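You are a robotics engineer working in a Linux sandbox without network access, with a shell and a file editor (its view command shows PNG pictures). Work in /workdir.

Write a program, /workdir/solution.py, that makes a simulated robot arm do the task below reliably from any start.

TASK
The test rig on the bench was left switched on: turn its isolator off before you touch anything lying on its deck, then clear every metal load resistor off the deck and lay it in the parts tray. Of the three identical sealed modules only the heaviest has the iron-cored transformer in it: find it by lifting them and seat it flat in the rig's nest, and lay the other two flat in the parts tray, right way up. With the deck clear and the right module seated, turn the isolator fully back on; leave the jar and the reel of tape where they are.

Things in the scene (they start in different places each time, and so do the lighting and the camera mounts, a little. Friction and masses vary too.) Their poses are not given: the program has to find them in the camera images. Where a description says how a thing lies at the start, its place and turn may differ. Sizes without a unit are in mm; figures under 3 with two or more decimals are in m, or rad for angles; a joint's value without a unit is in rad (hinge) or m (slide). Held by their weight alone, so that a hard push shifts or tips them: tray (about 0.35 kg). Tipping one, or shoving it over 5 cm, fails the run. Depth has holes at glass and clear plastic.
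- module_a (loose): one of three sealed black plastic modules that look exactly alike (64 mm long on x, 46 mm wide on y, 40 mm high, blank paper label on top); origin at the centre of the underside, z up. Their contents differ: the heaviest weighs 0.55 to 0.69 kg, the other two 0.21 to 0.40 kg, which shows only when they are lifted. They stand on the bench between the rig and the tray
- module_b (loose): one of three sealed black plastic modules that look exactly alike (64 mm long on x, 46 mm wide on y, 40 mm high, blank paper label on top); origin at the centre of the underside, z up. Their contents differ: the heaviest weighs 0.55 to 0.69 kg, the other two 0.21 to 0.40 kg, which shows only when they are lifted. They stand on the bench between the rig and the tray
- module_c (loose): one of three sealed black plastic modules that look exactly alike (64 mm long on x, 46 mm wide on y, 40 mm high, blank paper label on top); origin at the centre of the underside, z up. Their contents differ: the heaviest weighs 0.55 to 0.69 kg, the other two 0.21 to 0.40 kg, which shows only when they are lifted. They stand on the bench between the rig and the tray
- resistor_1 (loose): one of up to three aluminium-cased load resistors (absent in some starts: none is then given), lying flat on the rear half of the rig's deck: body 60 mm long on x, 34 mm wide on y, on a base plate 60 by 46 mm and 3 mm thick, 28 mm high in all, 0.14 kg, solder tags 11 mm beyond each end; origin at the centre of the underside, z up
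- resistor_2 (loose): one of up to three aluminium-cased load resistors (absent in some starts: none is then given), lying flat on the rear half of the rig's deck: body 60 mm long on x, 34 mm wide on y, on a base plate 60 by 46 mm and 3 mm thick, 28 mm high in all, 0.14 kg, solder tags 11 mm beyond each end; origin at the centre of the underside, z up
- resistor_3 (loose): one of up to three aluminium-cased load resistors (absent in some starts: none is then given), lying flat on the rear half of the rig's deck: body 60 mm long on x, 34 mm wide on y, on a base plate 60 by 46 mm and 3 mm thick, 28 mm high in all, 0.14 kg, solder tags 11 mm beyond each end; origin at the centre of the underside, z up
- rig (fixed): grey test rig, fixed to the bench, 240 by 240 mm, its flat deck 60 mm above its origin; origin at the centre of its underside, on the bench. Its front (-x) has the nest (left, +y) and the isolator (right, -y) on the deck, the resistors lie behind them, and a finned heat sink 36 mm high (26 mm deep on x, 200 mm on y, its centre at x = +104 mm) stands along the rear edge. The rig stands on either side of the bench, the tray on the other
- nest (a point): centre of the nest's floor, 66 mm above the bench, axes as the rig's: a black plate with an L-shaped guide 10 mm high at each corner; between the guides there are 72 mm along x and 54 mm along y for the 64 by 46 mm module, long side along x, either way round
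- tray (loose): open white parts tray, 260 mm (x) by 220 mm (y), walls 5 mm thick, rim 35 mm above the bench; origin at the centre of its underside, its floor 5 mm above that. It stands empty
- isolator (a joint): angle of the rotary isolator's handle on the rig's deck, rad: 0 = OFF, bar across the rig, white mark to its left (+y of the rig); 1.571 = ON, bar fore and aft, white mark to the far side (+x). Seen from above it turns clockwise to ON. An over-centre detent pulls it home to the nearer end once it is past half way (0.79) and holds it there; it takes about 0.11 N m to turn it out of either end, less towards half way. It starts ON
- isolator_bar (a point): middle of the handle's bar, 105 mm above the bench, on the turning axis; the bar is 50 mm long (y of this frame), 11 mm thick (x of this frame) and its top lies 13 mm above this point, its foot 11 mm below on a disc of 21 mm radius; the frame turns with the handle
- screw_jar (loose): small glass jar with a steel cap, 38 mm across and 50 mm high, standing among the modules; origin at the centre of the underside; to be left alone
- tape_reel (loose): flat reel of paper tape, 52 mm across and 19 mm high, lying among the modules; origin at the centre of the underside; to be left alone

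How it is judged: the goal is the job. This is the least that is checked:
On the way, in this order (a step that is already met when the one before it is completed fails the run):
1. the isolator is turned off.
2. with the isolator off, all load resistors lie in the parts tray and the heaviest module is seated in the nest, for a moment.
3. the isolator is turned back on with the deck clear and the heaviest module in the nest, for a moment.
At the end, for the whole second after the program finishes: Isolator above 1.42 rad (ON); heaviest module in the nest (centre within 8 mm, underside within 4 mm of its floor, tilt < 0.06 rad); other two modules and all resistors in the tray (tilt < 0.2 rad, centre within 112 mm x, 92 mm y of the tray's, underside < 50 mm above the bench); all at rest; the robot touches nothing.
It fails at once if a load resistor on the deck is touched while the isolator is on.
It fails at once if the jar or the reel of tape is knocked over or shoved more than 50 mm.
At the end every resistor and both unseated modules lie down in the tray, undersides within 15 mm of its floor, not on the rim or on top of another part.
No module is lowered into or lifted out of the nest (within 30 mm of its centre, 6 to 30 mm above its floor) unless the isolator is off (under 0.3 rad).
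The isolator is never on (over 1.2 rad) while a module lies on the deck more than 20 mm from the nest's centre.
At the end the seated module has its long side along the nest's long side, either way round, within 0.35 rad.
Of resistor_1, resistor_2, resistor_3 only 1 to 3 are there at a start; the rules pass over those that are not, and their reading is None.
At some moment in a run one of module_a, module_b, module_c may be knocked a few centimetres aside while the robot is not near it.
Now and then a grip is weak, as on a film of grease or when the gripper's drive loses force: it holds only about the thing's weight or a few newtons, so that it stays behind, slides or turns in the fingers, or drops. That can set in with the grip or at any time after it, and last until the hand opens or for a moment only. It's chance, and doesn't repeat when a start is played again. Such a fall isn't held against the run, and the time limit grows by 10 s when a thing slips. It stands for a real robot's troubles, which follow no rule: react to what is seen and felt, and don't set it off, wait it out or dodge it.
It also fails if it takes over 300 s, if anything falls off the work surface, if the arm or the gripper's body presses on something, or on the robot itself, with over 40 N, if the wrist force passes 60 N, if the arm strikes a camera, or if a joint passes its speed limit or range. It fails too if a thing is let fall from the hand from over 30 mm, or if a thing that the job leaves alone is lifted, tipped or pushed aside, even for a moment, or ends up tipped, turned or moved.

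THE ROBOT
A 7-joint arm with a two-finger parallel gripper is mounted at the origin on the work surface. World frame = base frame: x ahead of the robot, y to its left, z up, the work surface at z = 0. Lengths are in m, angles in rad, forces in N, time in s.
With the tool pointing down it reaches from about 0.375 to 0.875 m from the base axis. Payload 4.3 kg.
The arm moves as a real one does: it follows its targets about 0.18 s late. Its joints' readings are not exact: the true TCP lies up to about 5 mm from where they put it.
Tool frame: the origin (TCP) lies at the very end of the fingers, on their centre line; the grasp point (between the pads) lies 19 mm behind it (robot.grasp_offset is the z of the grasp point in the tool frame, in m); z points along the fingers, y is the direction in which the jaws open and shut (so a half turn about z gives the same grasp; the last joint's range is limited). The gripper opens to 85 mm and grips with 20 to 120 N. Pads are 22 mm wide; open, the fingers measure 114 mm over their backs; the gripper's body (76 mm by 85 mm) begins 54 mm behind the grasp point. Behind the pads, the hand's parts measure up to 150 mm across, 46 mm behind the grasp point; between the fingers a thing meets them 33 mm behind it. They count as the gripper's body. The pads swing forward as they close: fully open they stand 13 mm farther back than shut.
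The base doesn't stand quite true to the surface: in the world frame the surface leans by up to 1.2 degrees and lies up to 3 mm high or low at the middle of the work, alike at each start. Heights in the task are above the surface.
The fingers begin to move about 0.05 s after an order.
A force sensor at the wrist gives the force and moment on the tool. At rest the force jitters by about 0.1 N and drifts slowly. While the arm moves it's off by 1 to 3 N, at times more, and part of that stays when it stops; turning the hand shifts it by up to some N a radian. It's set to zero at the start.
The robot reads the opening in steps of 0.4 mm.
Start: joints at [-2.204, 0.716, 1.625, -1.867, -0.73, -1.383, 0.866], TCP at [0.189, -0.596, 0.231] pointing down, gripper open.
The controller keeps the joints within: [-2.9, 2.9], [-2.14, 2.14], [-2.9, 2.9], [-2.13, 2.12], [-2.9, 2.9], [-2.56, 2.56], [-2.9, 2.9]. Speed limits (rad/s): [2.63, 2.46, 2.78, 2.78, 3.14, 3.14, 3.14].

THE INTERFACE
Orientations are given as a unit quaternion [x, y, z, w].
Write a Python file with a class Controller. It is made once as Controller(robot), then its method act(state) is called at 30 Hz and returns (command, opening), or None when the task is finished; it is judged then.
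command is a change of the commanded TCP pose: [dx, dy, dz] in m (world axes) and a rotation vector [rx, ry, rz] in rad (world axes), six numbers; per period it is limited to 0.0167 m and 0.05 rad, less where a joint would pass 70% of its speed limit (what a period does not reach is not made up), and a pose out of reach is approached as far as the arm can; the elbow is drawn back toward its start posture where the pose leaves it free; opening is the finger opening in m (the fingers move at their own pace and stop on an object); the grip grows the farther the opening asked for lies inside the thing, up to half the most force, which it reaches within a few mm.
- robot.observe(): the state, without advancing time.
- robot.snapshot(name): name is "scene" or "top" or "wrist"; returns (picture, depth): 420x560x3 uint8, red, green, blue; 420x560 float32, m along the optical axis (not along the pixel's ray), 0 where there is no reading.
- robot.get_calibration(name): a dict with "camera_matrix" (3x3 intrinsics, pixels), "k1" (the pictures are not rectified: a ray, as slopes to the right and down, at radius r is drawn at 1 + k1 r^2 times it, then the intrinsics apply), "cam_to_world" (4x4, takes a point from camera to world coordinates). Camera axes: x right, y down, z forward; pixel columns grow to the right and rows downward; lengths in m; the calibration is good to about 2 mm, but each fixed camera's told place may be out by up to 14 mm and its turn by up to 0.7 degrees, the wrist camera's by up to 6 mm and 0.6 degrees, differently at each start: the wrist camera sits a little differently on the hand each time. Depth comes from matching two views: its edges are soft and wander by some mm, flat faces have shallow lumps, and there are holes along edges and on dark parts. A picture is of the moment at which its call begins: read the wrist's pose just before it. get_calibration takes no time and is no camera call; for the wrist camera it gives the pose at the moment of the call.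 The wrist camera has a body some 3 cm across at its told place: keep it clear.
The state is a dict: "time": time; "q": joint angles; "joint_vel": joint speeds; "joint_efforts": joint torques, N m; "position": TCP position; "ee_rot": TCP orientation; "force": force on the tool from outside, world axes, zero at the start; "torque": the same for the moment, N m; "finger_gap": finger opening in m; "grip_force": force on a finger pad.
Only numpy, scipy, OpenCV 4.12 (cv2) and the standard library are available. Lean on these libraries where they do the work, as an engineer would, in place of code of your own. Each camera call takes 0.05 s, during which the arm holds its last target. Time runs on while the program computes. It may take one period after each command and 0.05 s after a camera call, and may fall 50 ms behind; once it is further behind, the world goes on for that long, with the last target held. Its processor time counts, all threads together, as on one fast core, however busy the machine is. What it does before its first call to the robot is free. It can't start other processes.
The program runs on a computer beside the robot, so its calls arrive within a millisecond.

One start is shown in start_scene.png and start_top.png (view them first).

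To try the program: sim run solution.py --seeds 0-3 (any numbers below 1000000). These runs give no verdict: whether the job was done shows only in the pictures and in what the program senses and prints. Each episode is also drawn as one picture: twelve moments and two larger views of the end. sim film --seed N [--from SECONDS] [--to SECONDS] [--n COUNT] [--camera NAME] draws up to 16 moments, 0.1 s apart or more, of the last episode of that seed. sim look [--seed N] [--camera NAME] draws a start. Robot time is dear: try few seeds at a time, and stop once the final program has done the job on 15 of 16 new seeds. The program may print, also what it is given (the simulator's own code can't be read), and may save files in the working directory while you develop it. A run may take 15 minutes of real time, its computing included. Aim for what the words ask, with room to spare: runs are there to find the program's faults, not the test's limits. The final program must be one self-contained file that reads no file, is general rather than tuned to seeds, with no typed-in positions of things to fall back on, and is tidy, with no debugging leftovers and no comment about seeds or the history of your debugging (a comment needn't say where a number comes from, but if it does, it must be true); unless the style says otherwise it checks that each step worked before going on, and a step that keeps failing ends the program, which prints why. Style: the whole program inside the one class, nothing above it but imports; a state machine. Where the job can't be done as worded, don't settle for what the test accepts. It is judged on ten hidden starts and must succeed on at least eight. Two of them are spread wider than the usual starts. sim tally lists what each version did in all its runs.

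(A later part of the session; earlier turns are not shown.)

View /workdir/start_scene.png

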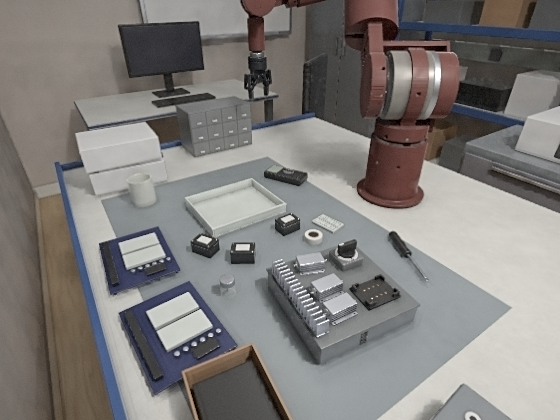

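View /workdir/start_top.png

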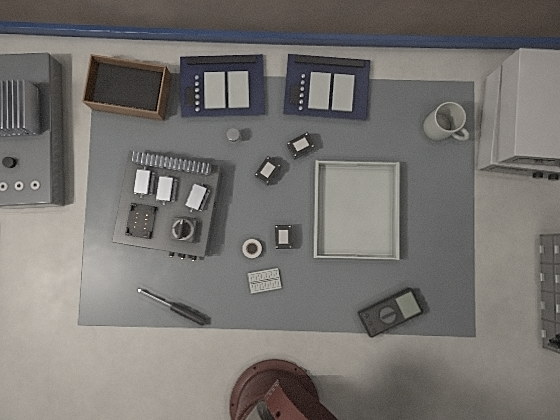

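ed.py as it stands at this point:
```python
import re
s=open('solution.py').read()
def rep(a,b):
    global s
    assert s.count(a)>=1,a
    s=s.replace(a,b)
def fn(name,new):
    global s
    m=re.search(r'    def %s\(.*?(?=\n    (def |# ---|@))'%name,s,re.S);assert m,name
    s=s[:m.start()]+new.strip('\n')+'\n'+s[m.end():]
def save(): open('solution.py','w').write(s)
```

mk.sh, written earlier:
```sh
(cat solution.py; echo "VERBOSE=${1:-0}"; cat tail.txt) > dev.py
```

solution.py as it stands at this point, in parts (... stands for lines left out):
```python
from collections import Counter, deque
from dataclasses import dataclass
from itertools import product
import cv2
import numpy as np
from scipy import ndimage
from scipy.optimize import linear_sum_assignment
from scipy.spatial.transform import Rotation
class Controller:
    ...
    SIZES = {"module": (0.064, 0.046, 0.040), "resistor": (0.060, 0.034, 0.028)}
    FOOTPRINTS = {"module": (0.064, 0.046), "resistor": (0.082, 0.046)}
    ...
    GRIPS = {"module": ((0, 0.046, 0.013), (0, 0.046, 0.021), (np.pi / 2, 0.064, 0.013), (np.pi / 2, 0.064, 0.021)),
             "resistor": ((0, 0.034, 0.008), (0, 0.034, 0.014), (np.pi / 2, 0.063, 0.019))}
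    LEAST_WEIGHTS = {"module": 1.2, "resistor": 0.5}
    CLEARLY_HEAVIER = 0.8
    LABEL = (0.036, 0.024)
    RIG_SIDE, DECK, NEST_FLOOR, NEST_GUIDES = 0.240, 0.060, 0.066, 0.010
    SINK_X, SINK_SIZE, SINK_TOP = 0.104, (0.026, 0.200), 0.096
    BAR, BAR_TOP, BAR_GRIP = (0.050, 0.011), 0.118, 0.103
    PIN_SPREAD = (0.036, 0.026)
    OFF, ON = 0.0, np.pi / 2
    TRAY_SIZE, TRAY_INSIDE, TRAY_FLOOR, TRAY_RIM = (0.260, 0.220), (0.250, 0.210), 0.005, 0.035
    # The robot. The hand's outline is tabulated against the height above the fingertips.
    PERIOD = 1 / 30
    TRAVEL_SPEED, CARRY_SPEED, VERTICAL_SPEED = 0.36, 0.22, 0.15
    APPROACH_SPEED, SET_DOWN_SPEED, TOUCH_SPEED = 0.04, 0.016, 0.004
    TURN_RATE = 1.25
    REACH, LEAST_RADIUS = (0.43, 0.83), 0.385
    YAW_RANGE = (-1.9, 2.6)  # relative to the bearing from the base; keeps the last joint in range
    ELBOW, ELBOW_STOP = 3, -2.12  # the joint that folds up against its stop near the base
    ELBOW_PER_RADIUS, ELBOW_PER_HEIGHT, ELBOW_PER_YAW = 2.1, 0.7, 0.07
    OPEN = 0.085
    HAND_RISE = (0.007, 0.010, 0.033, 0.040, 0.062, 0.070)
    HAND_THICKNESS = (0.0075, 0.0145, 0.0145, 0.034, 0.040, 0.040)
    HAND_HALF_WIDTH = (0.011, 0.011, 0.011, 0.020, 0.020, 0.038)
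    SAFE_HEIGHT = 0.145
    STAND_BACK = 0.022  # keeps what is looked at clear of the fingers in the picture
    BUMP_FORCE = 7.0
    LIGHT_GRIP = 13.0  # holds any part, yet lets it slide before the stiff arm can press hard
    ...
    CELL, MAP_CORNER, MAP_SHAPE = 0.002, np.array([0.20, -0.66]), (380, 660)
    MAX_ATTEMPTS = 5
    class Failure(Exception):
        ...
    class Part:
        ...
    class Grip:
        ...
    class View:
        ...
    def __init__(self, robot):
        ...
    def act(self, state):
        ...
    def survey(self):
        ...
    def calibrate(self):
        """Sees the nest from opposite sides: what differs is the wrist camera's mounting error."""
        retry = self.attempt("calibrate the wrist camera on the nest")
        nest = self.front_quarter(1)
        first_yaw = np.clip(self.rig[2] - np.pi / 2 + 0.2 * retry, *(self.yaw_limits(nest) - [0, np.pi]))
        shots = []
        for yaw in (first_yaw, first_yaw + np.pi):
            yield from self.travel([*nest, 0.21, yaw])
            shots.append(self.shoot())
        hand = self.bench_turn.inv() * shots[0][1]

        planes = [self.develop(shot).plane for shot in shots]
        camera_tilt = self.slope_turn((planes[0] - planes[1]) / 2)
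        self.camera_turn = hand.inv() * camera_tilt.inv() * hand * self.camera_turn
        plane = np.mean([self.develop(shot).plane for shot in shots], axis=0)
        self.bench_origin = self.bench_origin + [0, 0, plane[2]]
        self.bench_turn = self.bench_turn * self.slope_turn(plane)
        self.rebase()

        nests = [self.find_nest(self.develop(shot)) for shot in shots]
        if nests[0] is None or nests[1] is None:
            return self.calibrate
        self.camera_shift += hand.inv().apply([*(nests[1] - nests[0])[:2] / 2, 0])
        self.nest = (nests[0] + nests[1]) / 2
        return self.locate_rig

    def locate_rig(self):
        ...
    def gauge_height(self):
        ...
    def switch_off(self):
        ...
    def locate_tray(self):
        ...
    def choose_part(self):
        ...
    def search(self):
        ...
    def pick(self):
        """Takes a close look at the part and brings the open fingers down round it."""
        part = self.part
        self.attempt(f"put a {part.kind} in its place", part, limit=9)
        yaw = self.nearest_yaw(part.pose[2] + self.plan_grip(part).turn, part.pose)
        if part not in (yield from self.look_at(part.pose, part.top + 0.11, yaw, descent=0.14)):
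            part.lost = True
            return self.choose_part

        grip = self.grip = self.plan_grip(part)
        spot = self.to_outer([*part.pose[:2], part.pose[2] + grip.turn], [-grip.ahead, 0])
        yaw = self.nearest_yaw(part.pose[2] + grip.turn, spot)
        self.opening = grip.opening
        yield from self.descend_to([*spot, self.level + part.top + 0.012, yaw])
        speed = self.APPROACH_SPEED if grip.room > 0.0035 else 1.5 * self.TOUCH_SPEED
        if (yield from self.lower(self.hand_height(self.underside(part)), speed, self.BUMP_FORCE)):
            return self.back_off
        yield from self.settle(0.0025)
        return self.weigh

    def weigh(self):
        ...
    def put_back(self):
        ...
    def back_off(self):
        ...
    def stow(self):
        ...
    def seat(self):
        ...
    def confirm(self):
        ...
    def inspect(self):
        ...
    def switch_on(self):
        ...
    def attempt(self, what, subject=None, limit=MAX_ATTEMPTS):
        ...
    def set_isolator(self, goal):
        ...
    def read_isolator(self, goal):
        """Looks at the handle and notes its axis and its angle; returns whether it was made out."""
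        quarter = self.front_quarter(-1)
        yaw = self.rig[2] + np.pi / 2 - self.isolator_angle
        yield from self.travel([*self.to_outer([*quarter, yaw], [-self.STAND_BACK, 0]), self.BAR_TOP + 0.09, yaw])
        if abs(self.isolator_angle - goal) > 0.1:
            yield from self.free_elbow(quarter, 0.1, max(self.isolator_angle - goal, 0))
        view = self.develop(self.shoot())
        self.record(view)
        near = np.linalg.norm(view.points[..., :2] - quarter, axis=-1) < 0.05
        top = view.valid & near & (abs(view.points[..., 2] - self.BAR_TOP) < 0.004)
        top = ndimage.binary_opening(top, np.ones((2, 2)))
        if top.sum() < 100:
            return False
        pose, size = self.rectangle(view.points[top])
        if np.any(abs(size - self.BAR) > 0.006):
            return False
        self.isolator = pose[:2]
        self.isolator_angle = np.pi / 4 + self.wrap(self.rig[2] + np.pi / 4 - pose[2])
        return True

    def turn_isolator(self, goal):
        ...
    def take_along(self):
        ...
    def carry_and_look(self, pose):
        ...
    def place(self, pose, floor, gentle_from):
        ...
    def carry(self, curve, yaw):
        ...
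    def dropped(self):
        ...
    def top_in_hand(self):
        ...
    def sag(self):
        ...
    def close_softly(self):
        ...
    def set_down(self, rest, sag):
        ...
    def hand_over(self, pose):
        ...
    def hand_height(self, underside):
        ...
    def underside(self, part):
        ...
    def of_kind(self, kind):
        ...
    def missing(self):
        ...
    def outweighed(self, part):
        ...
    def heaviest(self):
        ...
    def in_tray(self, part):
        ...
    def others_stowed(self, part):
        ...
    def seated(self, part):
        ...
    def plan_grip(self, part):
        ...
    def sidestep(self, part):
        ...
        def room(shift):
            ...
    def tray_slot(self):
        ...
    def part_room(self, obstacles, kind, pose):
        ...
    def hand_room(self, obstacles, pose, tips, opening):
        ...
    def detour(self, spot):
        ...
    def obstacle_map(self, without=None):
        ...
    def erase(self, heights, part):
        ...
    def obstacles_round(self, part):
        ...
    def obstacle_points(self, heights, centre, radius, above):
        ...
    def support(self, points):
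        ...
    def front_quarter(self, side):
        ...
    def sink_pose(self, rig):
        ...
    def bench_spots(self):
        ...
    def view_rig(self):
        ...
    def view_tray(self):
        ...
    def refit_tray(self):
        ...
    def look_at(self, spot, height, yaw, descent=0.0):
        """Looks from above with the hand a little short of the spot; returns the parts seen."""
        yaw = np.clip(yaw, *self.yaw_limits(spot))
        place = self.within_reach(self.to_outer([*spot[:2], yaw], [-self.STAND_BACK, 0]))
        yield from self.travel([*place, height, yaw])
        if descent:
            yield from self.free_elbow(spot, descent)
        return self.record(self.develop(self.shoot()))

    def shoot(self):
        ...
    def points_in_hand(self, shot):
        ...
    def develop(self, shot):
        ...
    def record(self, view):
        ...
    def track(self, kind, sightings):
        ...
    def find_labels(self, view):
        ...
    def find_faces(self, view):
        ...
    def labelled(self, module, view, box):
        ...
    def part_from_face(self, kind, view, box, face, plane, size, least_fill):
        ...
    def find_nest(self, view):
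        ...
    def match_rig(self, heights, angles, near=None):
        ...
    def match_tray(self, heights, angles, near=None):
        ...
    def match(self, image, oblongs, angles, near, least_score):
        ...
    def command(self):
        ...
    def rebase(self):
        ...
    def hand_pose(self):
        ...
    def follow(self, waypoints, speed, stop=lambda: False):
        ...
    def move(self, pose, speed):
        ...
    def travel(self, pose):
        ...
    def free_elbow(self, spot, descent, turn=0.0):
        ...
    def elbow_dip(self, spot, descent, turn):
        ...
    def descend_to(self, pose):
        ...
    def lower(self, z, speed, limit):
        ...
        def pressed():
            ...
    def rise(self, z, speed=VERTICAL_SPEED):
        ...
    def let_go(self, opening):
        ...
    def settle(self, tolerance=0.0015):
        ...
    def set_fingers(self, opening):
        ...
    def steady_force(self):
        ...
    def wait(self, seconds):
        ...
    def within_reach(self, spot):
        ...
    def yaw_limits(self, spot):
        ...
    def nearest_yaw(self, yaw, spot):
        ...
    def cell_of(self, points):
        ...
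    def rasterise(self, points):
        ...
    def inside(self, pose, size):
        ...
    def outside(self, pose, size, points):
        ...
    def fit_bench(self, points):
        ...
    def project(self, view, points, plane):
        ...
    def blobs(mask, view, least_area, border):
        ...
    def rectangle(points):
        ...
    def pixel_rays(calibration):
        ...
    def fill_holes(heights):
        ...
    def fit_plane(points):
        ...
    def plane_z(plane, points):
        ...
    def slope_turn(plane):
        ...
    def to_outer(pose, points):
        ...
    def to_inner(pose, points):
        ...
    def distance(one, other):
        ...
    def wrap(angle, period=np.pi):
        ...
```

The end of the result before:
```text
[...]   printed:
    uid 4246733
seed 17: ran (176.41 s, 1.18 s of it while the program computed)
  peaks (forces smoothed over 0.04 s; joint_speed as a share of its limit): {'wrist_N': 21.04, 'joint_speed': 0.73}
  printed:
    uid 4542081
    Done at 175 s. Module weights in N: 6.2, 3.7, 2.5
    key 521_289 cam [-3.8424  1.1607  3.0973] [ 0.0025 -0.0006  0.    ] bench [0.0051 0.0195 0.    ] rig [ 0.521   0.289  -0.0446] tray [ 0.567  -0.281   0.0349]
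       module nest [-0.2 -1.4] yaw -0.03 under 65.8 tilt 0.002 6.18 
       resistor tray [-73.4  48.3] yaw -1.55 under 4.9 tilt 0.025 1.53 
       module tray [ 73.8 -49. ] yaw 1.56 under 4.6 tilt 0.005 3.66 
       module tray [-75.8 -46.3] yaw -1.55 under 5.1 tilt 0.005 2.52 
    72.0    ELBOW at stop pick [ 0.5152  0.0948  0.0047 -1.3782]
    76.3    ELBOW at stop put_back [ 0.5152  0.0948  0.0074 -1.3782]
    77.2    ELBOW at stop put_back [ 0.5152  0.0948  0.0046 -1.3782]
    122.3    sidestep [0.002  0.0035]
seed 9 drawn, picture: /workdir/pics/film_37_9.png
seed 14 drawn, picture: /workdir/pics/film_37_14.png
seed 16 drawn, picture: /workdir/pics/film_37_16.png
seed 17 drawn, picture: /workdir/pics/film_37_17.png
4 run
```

```bash
cd /workdir; sim film --seed 16 --from 28 --to 42.5 --n 12; python3 - <<'E'
import numpy as np
np.set_printoptions(suppress=True,precision=2,linewidth=170)
D=np.loadtxt('data/tr_4246733.txt')
for r in D[::20]:print('%.1f'%r[0],r[5:9].round(3),r[14:21])
print(D[-1,14:21])
for u in (4365175,4509456,4542081):
    D=np.loadtxt('data/tr_%d.txt'%u);k=D[:,15].argmax();print(D[k,0],D[k,5:9],D[k,14:21],D[:,14:21].max(0),D[:,14:21].min(0))
E
```

View /workdir/pics/film_37_16.png

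```text
picture: /workdir/pics/part_0_16.png
0.0 [ 0.19 -0.59  0.23 -1.26] [-2.2   0.72  1.62 -1.87 -0.73 -1.38  0.87]
1.1 [ 0.26 -0.55  0.23 -1.34] [-2.11  0.67  1.62 -1.93 -0.69 -1.32  1.07]
1.8 [ 0.41 -0.37  0.22 -1.53] [-1.77  0.49  1.61 -2.09 -0.55 -1.13  1.62]
2.4 [ 0.45 -0.27  0.21 -1.62] [-1.48  0.34  1.37 -2.12 -0.4  -0.99  1.73]
3.1 [ 0.45 -0.27  0.21 -1.58] [-1.48  0.34  1.36 -2.12 -0.4  -0.99  1.68]
3.8 [ 0.45 -0.27  0.21 -0.84] [-1.48  0.34  1.36 -2.12 -0.4  -0.99  0.95]
4.5 [ 0.45 -0.27  0.21 -0.01] [-1.48  0.34  1.37 -2.12 -0.4  -0.99  0.11]
5.2 [ 0.45 -0.27  0.21  0.82] [-1.49  0.34  1.37 -2.12 -0.4  -0.99 -0.72]
5.8 [ 0.45 -0.27  0.21  1.48] [-1.49  0.34  1.38 -2.12 -0.4  -0.99 -1.38]
6.6 [ 0.44 -0.27  0.2   1.48] [-1.47  0.36  1.37 -2.12 -0.42 -1.02 -1.36]
7.3 [ 0.46 -0.3   0.24  0.74] [-1.37  0.35  1.19 -1.95 -0.36 -1.11 -0.77]
8.0 [ 0.47 -0.33  0.27  0.01] [-1.34  0.37  1.13 -1.81 -0.35 -1.22 -0.11]
8.6 [ 0.48 -0.34  0.28 -0.05] [-1.42  0.39  1.26 -1.81 -0.38 -1.24 -0.01]
9.4 [ 0.44 -0.37  0.22 -0.04] [-1.54  0.45  1.3  -1.94 -0.48 -1.14  0.  ]
10.0 [ 0.43 -0.38  0.21 -0.04] [-1.56  0.47  1.3  -1.97 -0.5  -1.1  -0.  ]
10.7 [ 0.37 -0.32  0.21 -0.05] [-1.4   0.22  1.01 -2.12 -0.25 -0.93 -0.2 ]
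11.4 [ 0.43 -0.37  0.2  -0.04] [-1.38  0.43  1.03 -1.91 -0.4  -1.05 -0.14]
12.0 [ 0.43 -0.38  0.21 -0.04] [-1.42  0.43  1.09 -1.92 -0.43 -1.07 -0.11]
12.7 [ 0.45 -0.38  0.18 -0.04] [-1.4   0.51  1.11 -1.93 -0.52 -1.06 -0.02]
13.4 [ 0.45 -0.38  0.13 -0.04] [-1.37  0.59  1.07 -1.97 -0.63 -0.98  0.06]
14.1 [ 0.46 -0.38  0.13 -0.04] [-1.37  0.59  1.08 -1.97 -0.63 -0.98  0.07]
14.7 [ 0.46 -0.38  0.13 -0.04] [-1.37  0.6   1.08 -1.97 -0.64 -0.98  0.08]
15.4 [ 0.46 -0.38  0.13 -0.05] [-1.37  0.6   1.08 -1.97 -0.65 -0.98  0.08]
16.1 [ 0.46 -0.38  0.12 -0.05] [-1.37  0.61  1.08 -1.98 -0.66 -0.98  0.09]
16.7 [ 0.46 -0.38  0.12 -0.05] [-1.37  0.61  1.08 -1.98 -0.66 -0.97  0.09]
17.4 [ 0.46 -0.38  0.12 -0.05] [-1.37  0.62  1.08 -1.98 -0.67 -0.97  0.1 ]
18.1 [ 0.46 -0.38  0.11 -0.05] [-1.36  0.62  1.07 -1.98 -0.67 -0.96  0.1 ]
18.7 [ 0.46 -0.38  0.12 -0.04] [-1.36  0.62  1.08 -1.98 -0.67 -0.97  0.09]
19.4 [ 0.44 -0.38  0.21 -0.06] [-1.48  0.45  1.19 -1.95 -0.48 -1.08 -0.02]
20.1 [ 0.43 -0.38  0.21 -0.06] [-1.5   0.45  1.22 -1.94 -0.47 -1.09 -0.02]
20.8 [ 0.43 -0.38  0.21 -0.05] [-1.51  0.46  1.24 -1.95 -0.5  -1.09 -0.  ]
21.5 [ 0.45 -0.38  0.12 -0.02] [-1.41  0.63  1.15 -1.99 -0.69 -1.01  0.1 ]
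22.1 [ 0.46 -0.38  0.12 -0.02] [-1.41  0.63  1.15 -1.99 -0.7  -0.99  0.11]
22.8 [ 0.46 -0.38  0.1  -0.02] [-1.39  0.66  1.12 -2.01 -0.74 -0.97  0.13]
23.5 [ 0.46 -0.38  0.1  -0.01] [-1.39  0.66  1.12 -2.01 -0.74 -0.97  0.12]
24.1 [ 0.46 -0.38  0.1   0.35] [-1.44  0.69  1.21 -2.02 -0.79 -1.01 -0.18]
24.8 [ 0.46 -0.38  0.1   0.97] [-1.52  0.76  1.35 -2.05 -0.86 -1.09 -0.73]
25.5 [ 0.46 -0.38  0.1   1.45] [-1.57  0.81  1.44 -2.07 -0.9  -1.16 -1.15]
26.1 [ 0.45 -0.38  0.1   1.52] [-1.58  0.82  1.46 -2.07 -0.91 -1.17 -1.22]
26.8 [ 0.46 -0.38  0.15  1.52] [-1.62  0.75  1.53 -2.04 -0.82 -1.22 -1.27]
27.5 [ 0.45 -0.4   0.21  1.52] [-1.67  0.69  1.6  -1.93 -0.72 -1.33 -1.36]
28.2 [ 0.45 -0.4   0.21  1.51] [-1.67  0.7   1.6  -1.93 -0.71 -1.33 -1.35]
28.8 [ 0.49 -0.24  0.24  0.86] [-1.49  0.42  1.56 -2.04 -0.45 -1.15 -0.59]
29.5 [ 0.46 -0.06  0.27  0.09] [-1.21  0.05  1.41 -2.11 -0.06 -1.04  0.14]
30.2 [ 0.46 -0.04  0.27  0.  ] [-1.15  0.02  1.36 -2.12 -0.02 -1.03  0.22]
30.9 [ 0.58 -0.04  0.27  0.01] [-0.97  0.43  1.37 -1.86 -0.42 -1.23  0.53]
31.6 [ 0.6  -0.05  0.27 -0.  ] [-0.98  0.48  1.44 -1.82 -0.5  -1.29  0.59]
32.3 [ 0.6  -0.04  0.27 -0.  ] [-1.    0.51  1.5  -1.84 -0.52 -1.31  0.64]
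32.9 [0.5  0.14 0.29 0.07] [-0.92  0.27  1.7  -2.   -0.28 -1.19  0.82]
33.6 [0.42 0.23 0.3  0.11] [-0.95 -0.09  1.76 -2.04  0.11 -1.09  0.65]
34.3 [0.42 0.23 0.3  0.11] [-0.95 -0.1   1.76 -2.04  0.12 -1.09  0.64]
35.0 [0.44 0.12 0.23 0.03] [-1.5  -0.42  1.95 -2.12  0.52 -0.93  0.12]
35.7 [ 0.45  0.04  0.17 -0.05] [-1.84 -0.99  1.72 -2.12  1.12 -1.17 -0.63]
36.3 [ 0.45  0.04  0.17 -0.05] [-1.86 -1.05  1.7  -2.12  1.15 -1.21 -0.67]
37.0 [ 0.45  0.    0.15 -0.09] [-1.98 -1.21  1.65 -2.12  1.28 -1.33 -0.82]
37.7 [ 0.44  0.01  0.15 -0.08] [-2.03 -1.36  1.51 -2.12  1.37 -1.56 -0.94]
38.3 [ 0.45  0.    0.15 -0.12] [-2.24 -1.74  1.15 -2.07  1.53 -2.03 -1.01]
39.0 [ 0.47 -0.    0.15 -0.1 ] [-2.25 -1.75  1.15 -2.01  1.54 -2.03 -0.99]
39.7 [ 0.45  0.    0.15 -0.09] [-2.24 -1.76  1.14 -2.06  1.53 -2.04 -1.04]
40.4 [ 0.46  0.    0.12 -0.07] [-2.23 -1.82  1.19 -2.06  1.61 -2.03 -1.02]
41.0 [ 0.47 -0.    0.04 -0.07] [-2.2  -1.95  1.29 -2.09  1.77 -2.   -0.99]
41.7 [ 0.47  0.    0.04 -0.07] [-2.2  -1.96  1.3  -2.09  1.79 -2.   -0.98]
42.4 [ 0.47 -0.    0.01 -0.07] [-2.19 -2.01  1.33 -2.11  1.85 -1.99 -0.97]
[-2.18 -2.02  1.34 -2.11  1.86 -1.99 -0.96]
106.2083 [0.55 0.4  0.01 1.7 ] [-0.11  1.08  1.3  -1.82 -1.12 -1.22 -0.14] [ 0.52  1.08  1.8  -1.69  0.14 -0.43  1.68] [-2.2   0.12 -0.17 -2.12 -1.15 -1.46 -1.51]
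56.0417 [ 0.68 -0.14  0.01  0.68] [-0.93  1.14  1.33 -1.76 -1.17 -1.29  0.04] [ 0.3   1.14  1.78 -1.63  0.41 -0.37  2.57] [-2.2   0.23 -0.3  -2.12 -1.17 -1.53 -1.62]
113.0833 [ 0.64 -0.33  0.02 -1.54] [-1.13  1.11  1.26 -1.66 -1.1  -1.27  1.9 ] [ 0.33  1.11  1.97 -1.57  0.03 -0.43  2.72] [-2.2   0.18 -0.03 -2.12 -1.1  -1.59 -1.61]
```

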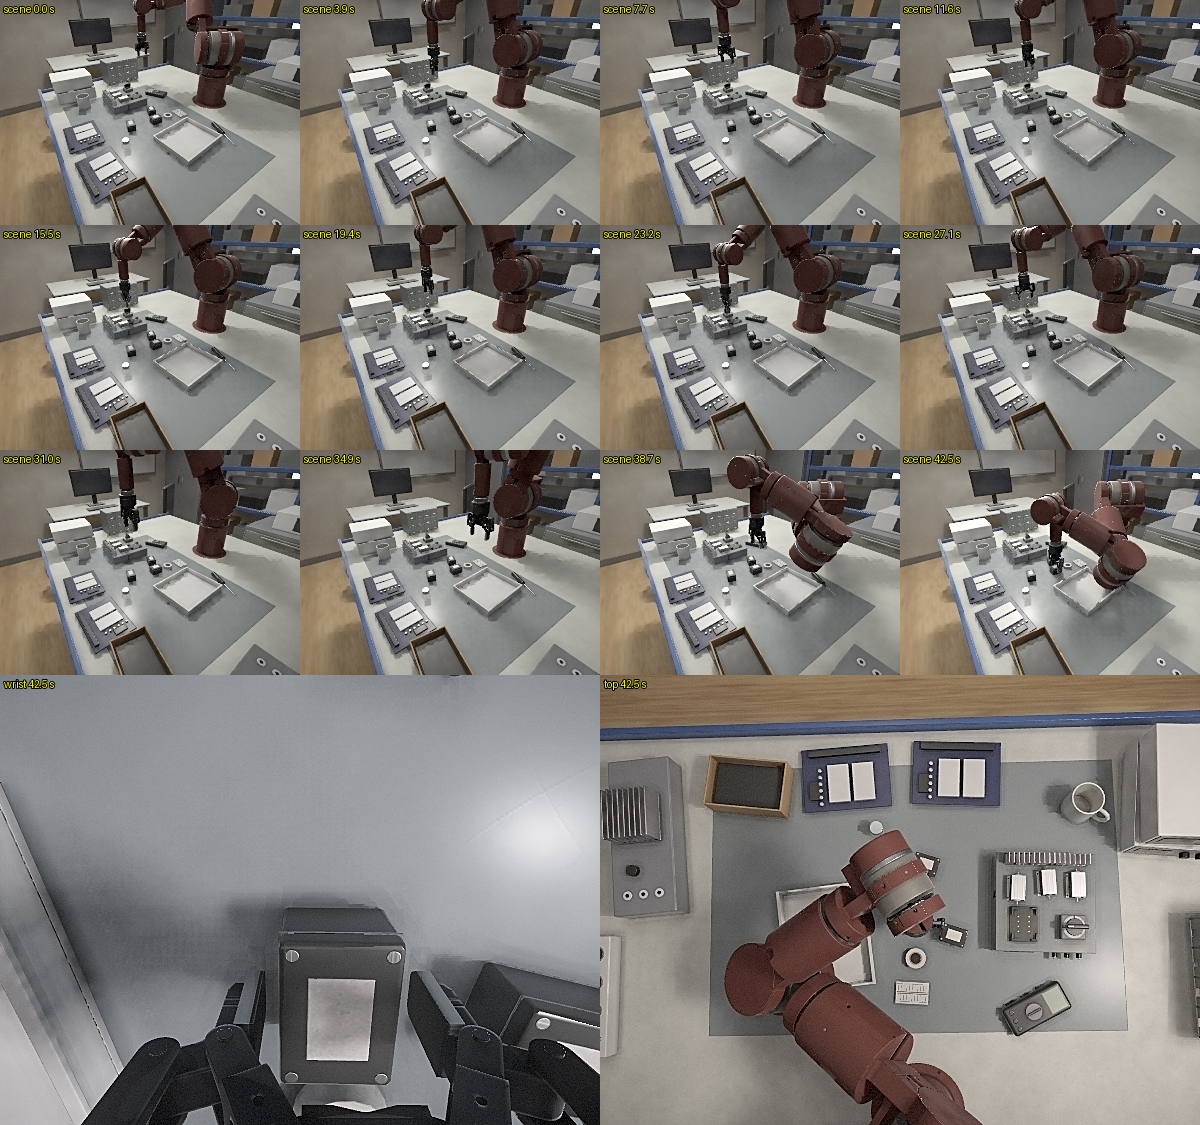

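```bash
cd /workdir; python3 - <<'E'
import numpy as np,glob
np.set_printoptions(suppress=True,precision=2,linewidth=170)
for u,a,b in ((4542081,65,72.5),(4365175,175,183)):
    D=np.loadtxt('data/tr_%d.txt'%u)
    for r in D[(D[:,0]>a)&(D[:,0]<b)][::10]:print('%.1f r=%.3f z=%.3f yaw %.2f'%(r[0],np.hypot(*r[5:7]),r[7],r[8]),r[14:18])
    print()
D=np.vstack([np.loadtxt(f) for f in glob.glob('data/tr_*') if '4246733' not in f]+[np.loadtxt('data/tr_4246733.txt')[:950]]);r=np.hypot(D[:,5],D[:,6])
for z in np.arange(.14,.31,.02):
    print('z %.2f'%z,*['%5s'%('%.2f'%D[k,15].min() if (k:=(abs(D[:,7]-z)<.01)&(abs(r-x)<.01)).any() else '-') for x in np.arange(.38,.6,.02)])
E
```

```text
65.0 r=0.648 z=0.057 yaw -0.57 [-0.88  0.95  1.3  -1.9 ]
65.3 r=0.644 z=0.098 yaw -0.58 [-0.9   0.9   1.36 -1.88]
65.7 r=0.630 z=0.151 yaw -0.85 [-0.85  0.77  1.39 -1.89]
66.0 r=0.595 z=0.153 yaw -1.23 [-0.7   0.66  1.33 -1.98]
66.3 r=0.583 z=0.154 yaw -1.37 [-0.64  0.62  1.31 -2.01]
66.7 r=0.580 z=0.151 yaw -1.38 [-0.64  0.62  1.3  -2.02]
67.0 r=0.580 z=0.150 yaw -1.38 [-0.64  0.62  1.3  -2.02]
67.3 r=0.551 z=0.146 yaw -1.36 [-0.66  0.56  1.28 -2.09]
67.7 r=0.515 z=0.153 yaw -1.39 [-0.51  0.4   0.98 -2.12]
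68.0 r=0.551 z=0.147 yaw -1.37 [-0.47  0.49  0.99 -2.02]
68.3 r=0.577 z=0.146 yaw -1.38 [-0.44  0.54  0.99 -1.95]
68.7 r=0.579 z=0.150 yaw -1.38 [-0.45  0.54  1.   -1.95]
69.0 r=0.581 z=0.151 yaw -1.38 [-0.46  0.54  1.02 -1.95]
69.4 r=0.575 z=0.143 yaw -1.38 [-0.47  0.54  1.02 -1.98]
69.7 r=0.536 z=0.109 yaw -1.38 [-0.43  0.52  0.93 -2.1 ]
70.1 r=0.524 z=0.069 yaw -1.38 [-0.28  0.56  0.72 -2.12]
70.4 r=0.523 z=0.050 yaw -1.38 [-0.25  0.6   0.68 -2.12]
70.7 r=0.523 z=0.050 yaw -1.38 [-0.24  0.6   0.67 -2.12]
71.1 r=0.524 z=0.040 yaw -1.38 [-0.22  0.61  0.64 -2.12]
71.4 r=0.523 z=0.026 yaw -1.38 [-0.2   0.64  0.61 -2.12]
71.7 r=0.524 z=0.013 yaw -1.38 [-0.18  0.67  0.58 -2.12]
72.1 r=0.523 z=0.004 yaw -1.38 [-0.17  0.68  0.57 -2.12]
72.4 r=0.523 z=0.004 yaw -1.38 [-0.17  0.68  0.57 -2.12]

175.0 r=0.571 z=0.291 yaw 0.11 [-0.85  0.39  1.48 -1.87]
175.4 r=0.570 z=0.287 yaw 0.10 [-1.07  0.41  1.5  -1.88]
175.7 r=0.570 z=0.283 yaw 0.09 [-1.28  0.42  1.52 -1.89]
176.0 r=0.570 z=0.280 yaw 0.08 [-1.47  0.43  1.54 -1.9 ]
176.4 r=0.571 z=0.280 yaw 0.09 [-1.5   0.44  1.55 -1.9 ]
176.8 r=0.571 z=0.280 yaw 0.09 [-1.51  0.45  1.57 -1.9 ]
177.1 r=0.573 z=0.274 yaw 0.24 [-1.54  0.48  1.61 -1.91]
177.5 r=0.578 z=0.255 yaw 0.62 [-1.59  0.59  1.69 -1.94]
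177.8 r=0.584 z=0.236 yaw 1.04 [-1.63  0.7   1.75 -1.97]
178.1 r=0.589 z=0.217 yaw 1.45 [-1.66  0.8   1.79 -1.99]
178.5 r=0.592 z=0.208 yaw 1.63 [-1.68  0.84  1.8  -1.99]
178.8 r=0.592 z=0.208 yaw 1.64 [-1.68  0.82  1.78 -1.99]
179.1 r=0.591 z=0.207 yaw 1.65 [-1.67  0.81  1.77 -1.99]
179.5 r=0.592 z=0.207 yaw 1.64 [-1.67  0.79  1.76 -1.99]
179.8 r=0.580 z=0.180 yaw 1.64 [-1.64  0.8   1.72 -2.06]
180.2 r=0.576 z=0.132 yaw 1.64 [-1.6   0.84  1.62 -2.1 ]
180.5 r=0.576 z=0.124 yaw 1.64 [-1.59  0.84  1.6  -2.11]
180.8 r=0.577 z=0.125 yaw 1.64 [-1.59  0.83  1.6  -2.11]
181.2 r=0.577 z=0.118 yaw 1.64 [-1.58  0.83  1.57 -2.11]
181.5 r=0.577 z=0.105 yaw 1.64 [-1.55  0.82  1.51 -2.12]
181.8 r=0.577 z=0.102 yaw 1.64 [-1.54  0.82  1.49 -2.12]
182.2 r=0.577 z=0.102 yaw 1.64 [-1.54  0.82  1.49 -2.12]
182.5 r=0.577 z=0.101 yaw 1.61 [-1.54  0.82  1.49 -2.12]
182.8 r=0.576 z=0.101 yaw 1.47 [-1.53  0.8   1.46 -2.12]

z 0.14  0.36  0.33  0.33  0.33  0.33  0.34  0.36  0.39  0.45  0.46  0.51
z 0.16  0.36  0.33  0.33  0.32  0.30  0.34  0.35  0.38  0.42  0.46  0.48
z 0.18     -     -     -     -  0.30  0.29  0.32  0.34  0.38  0.41  0.45
z 0.20     -  0.18  0.18  0.18  0.20  0.22  0.25  0.30  0.34  0.38  0.42
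z 0.22     -     -  0.18     -  0.20  0.21  0.27  0.27  0.35  0.42  0.41
z 0.24     -     -     -     -     -     -  0.24  0.27  0.31  0.35  0.37
z 0.26     -     -     -     -  0.03  0.06  0.14  0.22  0.28  0.32  0.36
z 0.28     -     -     -     -  0.02  0.12     -  0.20  0.25  0.28  0.34
z 0.30     -     -     -     -     -     -     -     -     -  0.29  0.33
```

```bash
cd /workdir; python3 - <<'E'
from ed import *
rep("""        place = self.within_reach(self.to_outer([*spot[:2], yaw], [-self.STAND_BACK, 0]))
        yield from self.travel([*place, height, yaw])
""","""        place = self.within_reach(self.to_outer([*spot[:2], yaw], [-self.STAND_BACK, 0]))
        ceiling = self.NEAR_CEILING + max(np.linalg.norm(place) - self.NEAR_RADIUS, 0)
        yield from self.travel([*place, min(height, ceiling), yaw])
""")
rep("""    ELBOW, ELBOW_STOP""","""    # High up near the base the shoulder passes its singularity, and the elbow may then swing down.
    NEAR_RADIUS, NEAR_CEILING = 0.47, 0.205
    ELBOW, ELBOW_STOP""")
rep("self.travel([*nest, 0.21, yaw])","self.travel([*nest, self.NEAR_CEILING, yaw])")
rep("self.BAR_TOP + 0.09, yaw]","self.NEAR_CEILING, yaw]")
rep("2.1, 0.7, 0.07","2.1, 0.85, 0.07")
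rep("""        if part not in (yield from self.look_at(part.pose, part.top + 0.11, yaw, descent=0.14)):
            part.lost = True
            return self.choose_part
""","""        expected = part.pose
        if part not in (yield from self.look_at(expected, part.top + 0.11, yaw, descent=0.14)):
            part.lost = True
        if part.lost or self.distance(part.pose, expected) > 0.02:
            return self.choose_part
""")
save()
t=open('tail.txt').read().replace("            print('key',key,","            Q=np.array([r['q'] for r in s.trace]);print('min q2',Q[:,1].min().round(2),'max|q7|',abs(Q[:,6]).max().round(2))\n            print('key',key,");open('tail.txt','w').write(t)
E
rm data/run_* data/shots_* data/tr_*;  sh mk.sh 0; sim run dev.py --seeds 16,18,19,20
```

```text
seed 16: ran (202.73 s, 1.37 s of it while the program computed)
  peaks (forces smoothed over 0.04 s; joint_speed as a share of its limit): {'wrist_N': 19.05, 'joint_speed': 0.69}
  printed:
    uid 4246733
    Done at 201 s. Module weights in N: 2.3, 3.6, 6.7
    min q2 0.2 max|q7| 2.73
    key 517_-321 cam [1.4037 0.9315 4.6338] [ 0.0024  0.0027 -0.    ] bench [0.0028 0.0114 0.    ] rig [ 0.517  -0.321  -0.0444] tray [0.439  0.229  0.1134]
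       module tray [-76.4  48.5] yaw 1.51 under 4.5 tilt 0.001 2.29 
       resistor tray [ 73.  -43.6] yaw -1.54 under 4.2 tilt 0.008 1.56 
       resistor tray [ -0.  -41.4] yaw -1.49 under 4.0 tilt 0.009 1.6 
       resistor tray [-74.7 -43.5] yaw 1.53 under 4.4 tilt 0.015 1.44 
       module tray [72.2 48.4] yaw -1.54 under 4.4 tilt 0.007 3.56 
       module nest [ 1.2 -1.7] yaw 0.00 under 65.4 tilt 0.002 6.69 
    47.0    sidestep [0.004 0.   ]
    60.1    sidestep [ 0.0069 -0.004 ]
    112.7    sidestep [0.0035 0.002 ]
    133.0    sidestep [-0.002   0.0035]
    152.4    sidestep [-0.0035  0.002 ]
    172.9    sidestep [0.004 0.   ]
seed 18: ran (234.79 s, 1.59 s of it while the program computed)
  peaks (forces smoothed over 0.04 s; joint_speed as a share of its limit): {'wrist_N': 18.26, 'joint_speed': 0.73}
  printed:
    uid 4435951
    A module does not hang firm and free in the fingers: taking it anew.
    Done at 233 s. Module weights in N: 5.8, 3.1, 2.4
    min q2 0.21 max|q7| 2.02
    key 532_-293 cam [ 2.6997 -1.4292  3.6656] [-0.0004 -0.     -0.    ] bench [0.0034 0.0117 0.    ] rig [ 0.533  -0.293  -0.1289] tray [0.561  0.373  0.0175]
       module nest [0.5 0.3] yaw -0.01 under 65.8 tilt 0.006 5.82 
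       resistor tray [  0.7 -48.2] yaw 1.56 under 4.2 tilt 0.019 1.45 
       resistor tray [ 73.4 -46.1] yaw 1.57 under 4.3 tilt 0.012 1.46 
       resistor tray [-75.  -46.9] yaw 1.56 under 4.8 tilt 0.013 1.55 
       module tray [70.4 47.9] yaw 1.56 under 4.8 tilt 0.006 3.14 
       module tray [-74.7  49.9] yaw 1.55 under 4.8 tilt 0.005 2.4 
    46.4    sidestep [-0.    -0.004]
    59.2    hand 4.1 0.0 grip 68 NOT FIRM
    59.2    hand 4.1 0.0 grip 68 NOT FIRM
    70.1    sidestep [0.0035 0.002 ]
    102.3    hand 6.9 0.0 grip 69 NOT FIRM
    117.0    sidestep [0.0035 0.002 ]
    136.0    sidestep [-0.002  -0.0035]
    177.7    sidestep [-0.0069  0.004 ]
seed 19: ran (150.69 s, 1.29 s of it while the program computed)
  peaks (forces smoothed over 0.04 s; joint_speed as a share of its limit): {'wrist_N': 18.93, 'joint_speed': 0.73}
  printed:
    uid 4579347
    Done at 149 s. Module weights in N: 2.4, 3.5, 5.9
    min q2 0.2 max|q7| 1.97
    key 500_-287 cam [ 2.2081  2.3773 -0.7389] [-0.0006 -0.0069  0.    ] bench [0.0024 0.0114 0.    ] rig [ 0.501  -0.287  -0.1357] tray [0.521  0.323  0.0087]
       module tray [-74.3  47.1] yaw 1.56 under 4.9 tilt 0.006 2.44 
       module tray [73.9 47. ] yaw 1.57 under 4.7 tilt 0.011 3.46 
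       resistor tray [-73.2 -47.2] yaw 1.56 under 4.8 tilt 0.013 1.6 
       module nest [-0.2  0.2] yaw 0.00 under 65.9 tilt 0.002 5.87 
    82.1    hand 7.4 0.0 grip 69 NOT FIRM
    95.5    sidestep [-0.008  0.   ]
seed 20: ran (170.72 s, 1.08 s of it while the program computed)
  peaks (forces smoothed over 0.04 s; joint_speed as a share of its limit): {'wrist_N': 21.89, 'joint_speed': 0.73}
  printed:
    uid 4537750
    Done at 169 s. Module weights in N: 2.7, 5.8, 4.0
    min q2 0.22 max|q7| 2.74
    key 504_-319 cam [-1.9356 -1.259   2.1568] [-0.0043  0.0058 -0.    ] bench [0.0027 0.0113 0.    ] rig [ 0.505  -0.319   0.0096] tray [0.533  0.351  0.1484]
       module tray [73.1 50.6] yaw -1.56 under 4.6 tilt 0.007 2.66 
       resistor tray [ 76.4 -44.9] yaw 1.57 under 4.5 tilt 0.017 1.34 
       resistor tray [-73.5 -46.2] yaw -1.50 under 4.4 tilt 0.011 1.55 
       module nest [-1.1  0.6] yaw -0.02 under 65.6 tilt 0.003 5.8 
       module tray [-74.9  48.9] yaw -1.53 under 4.8 tilt 0.010 3.99 
    45.5    sidestep [0.004 0.   ]
    95.6    sidestep [0.0035 0.002 ]
seed 16 drawn, picture: /workdir/pics/film_41_16.png
seed 18 drawn, picture: /workdir/pics/film_41_18.png
seed 19 drawn, picture: /workdir/pics/film_41_19.png
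seed 20 drawn, picture: /workdir/pics/film_41_20.png
4 run
```

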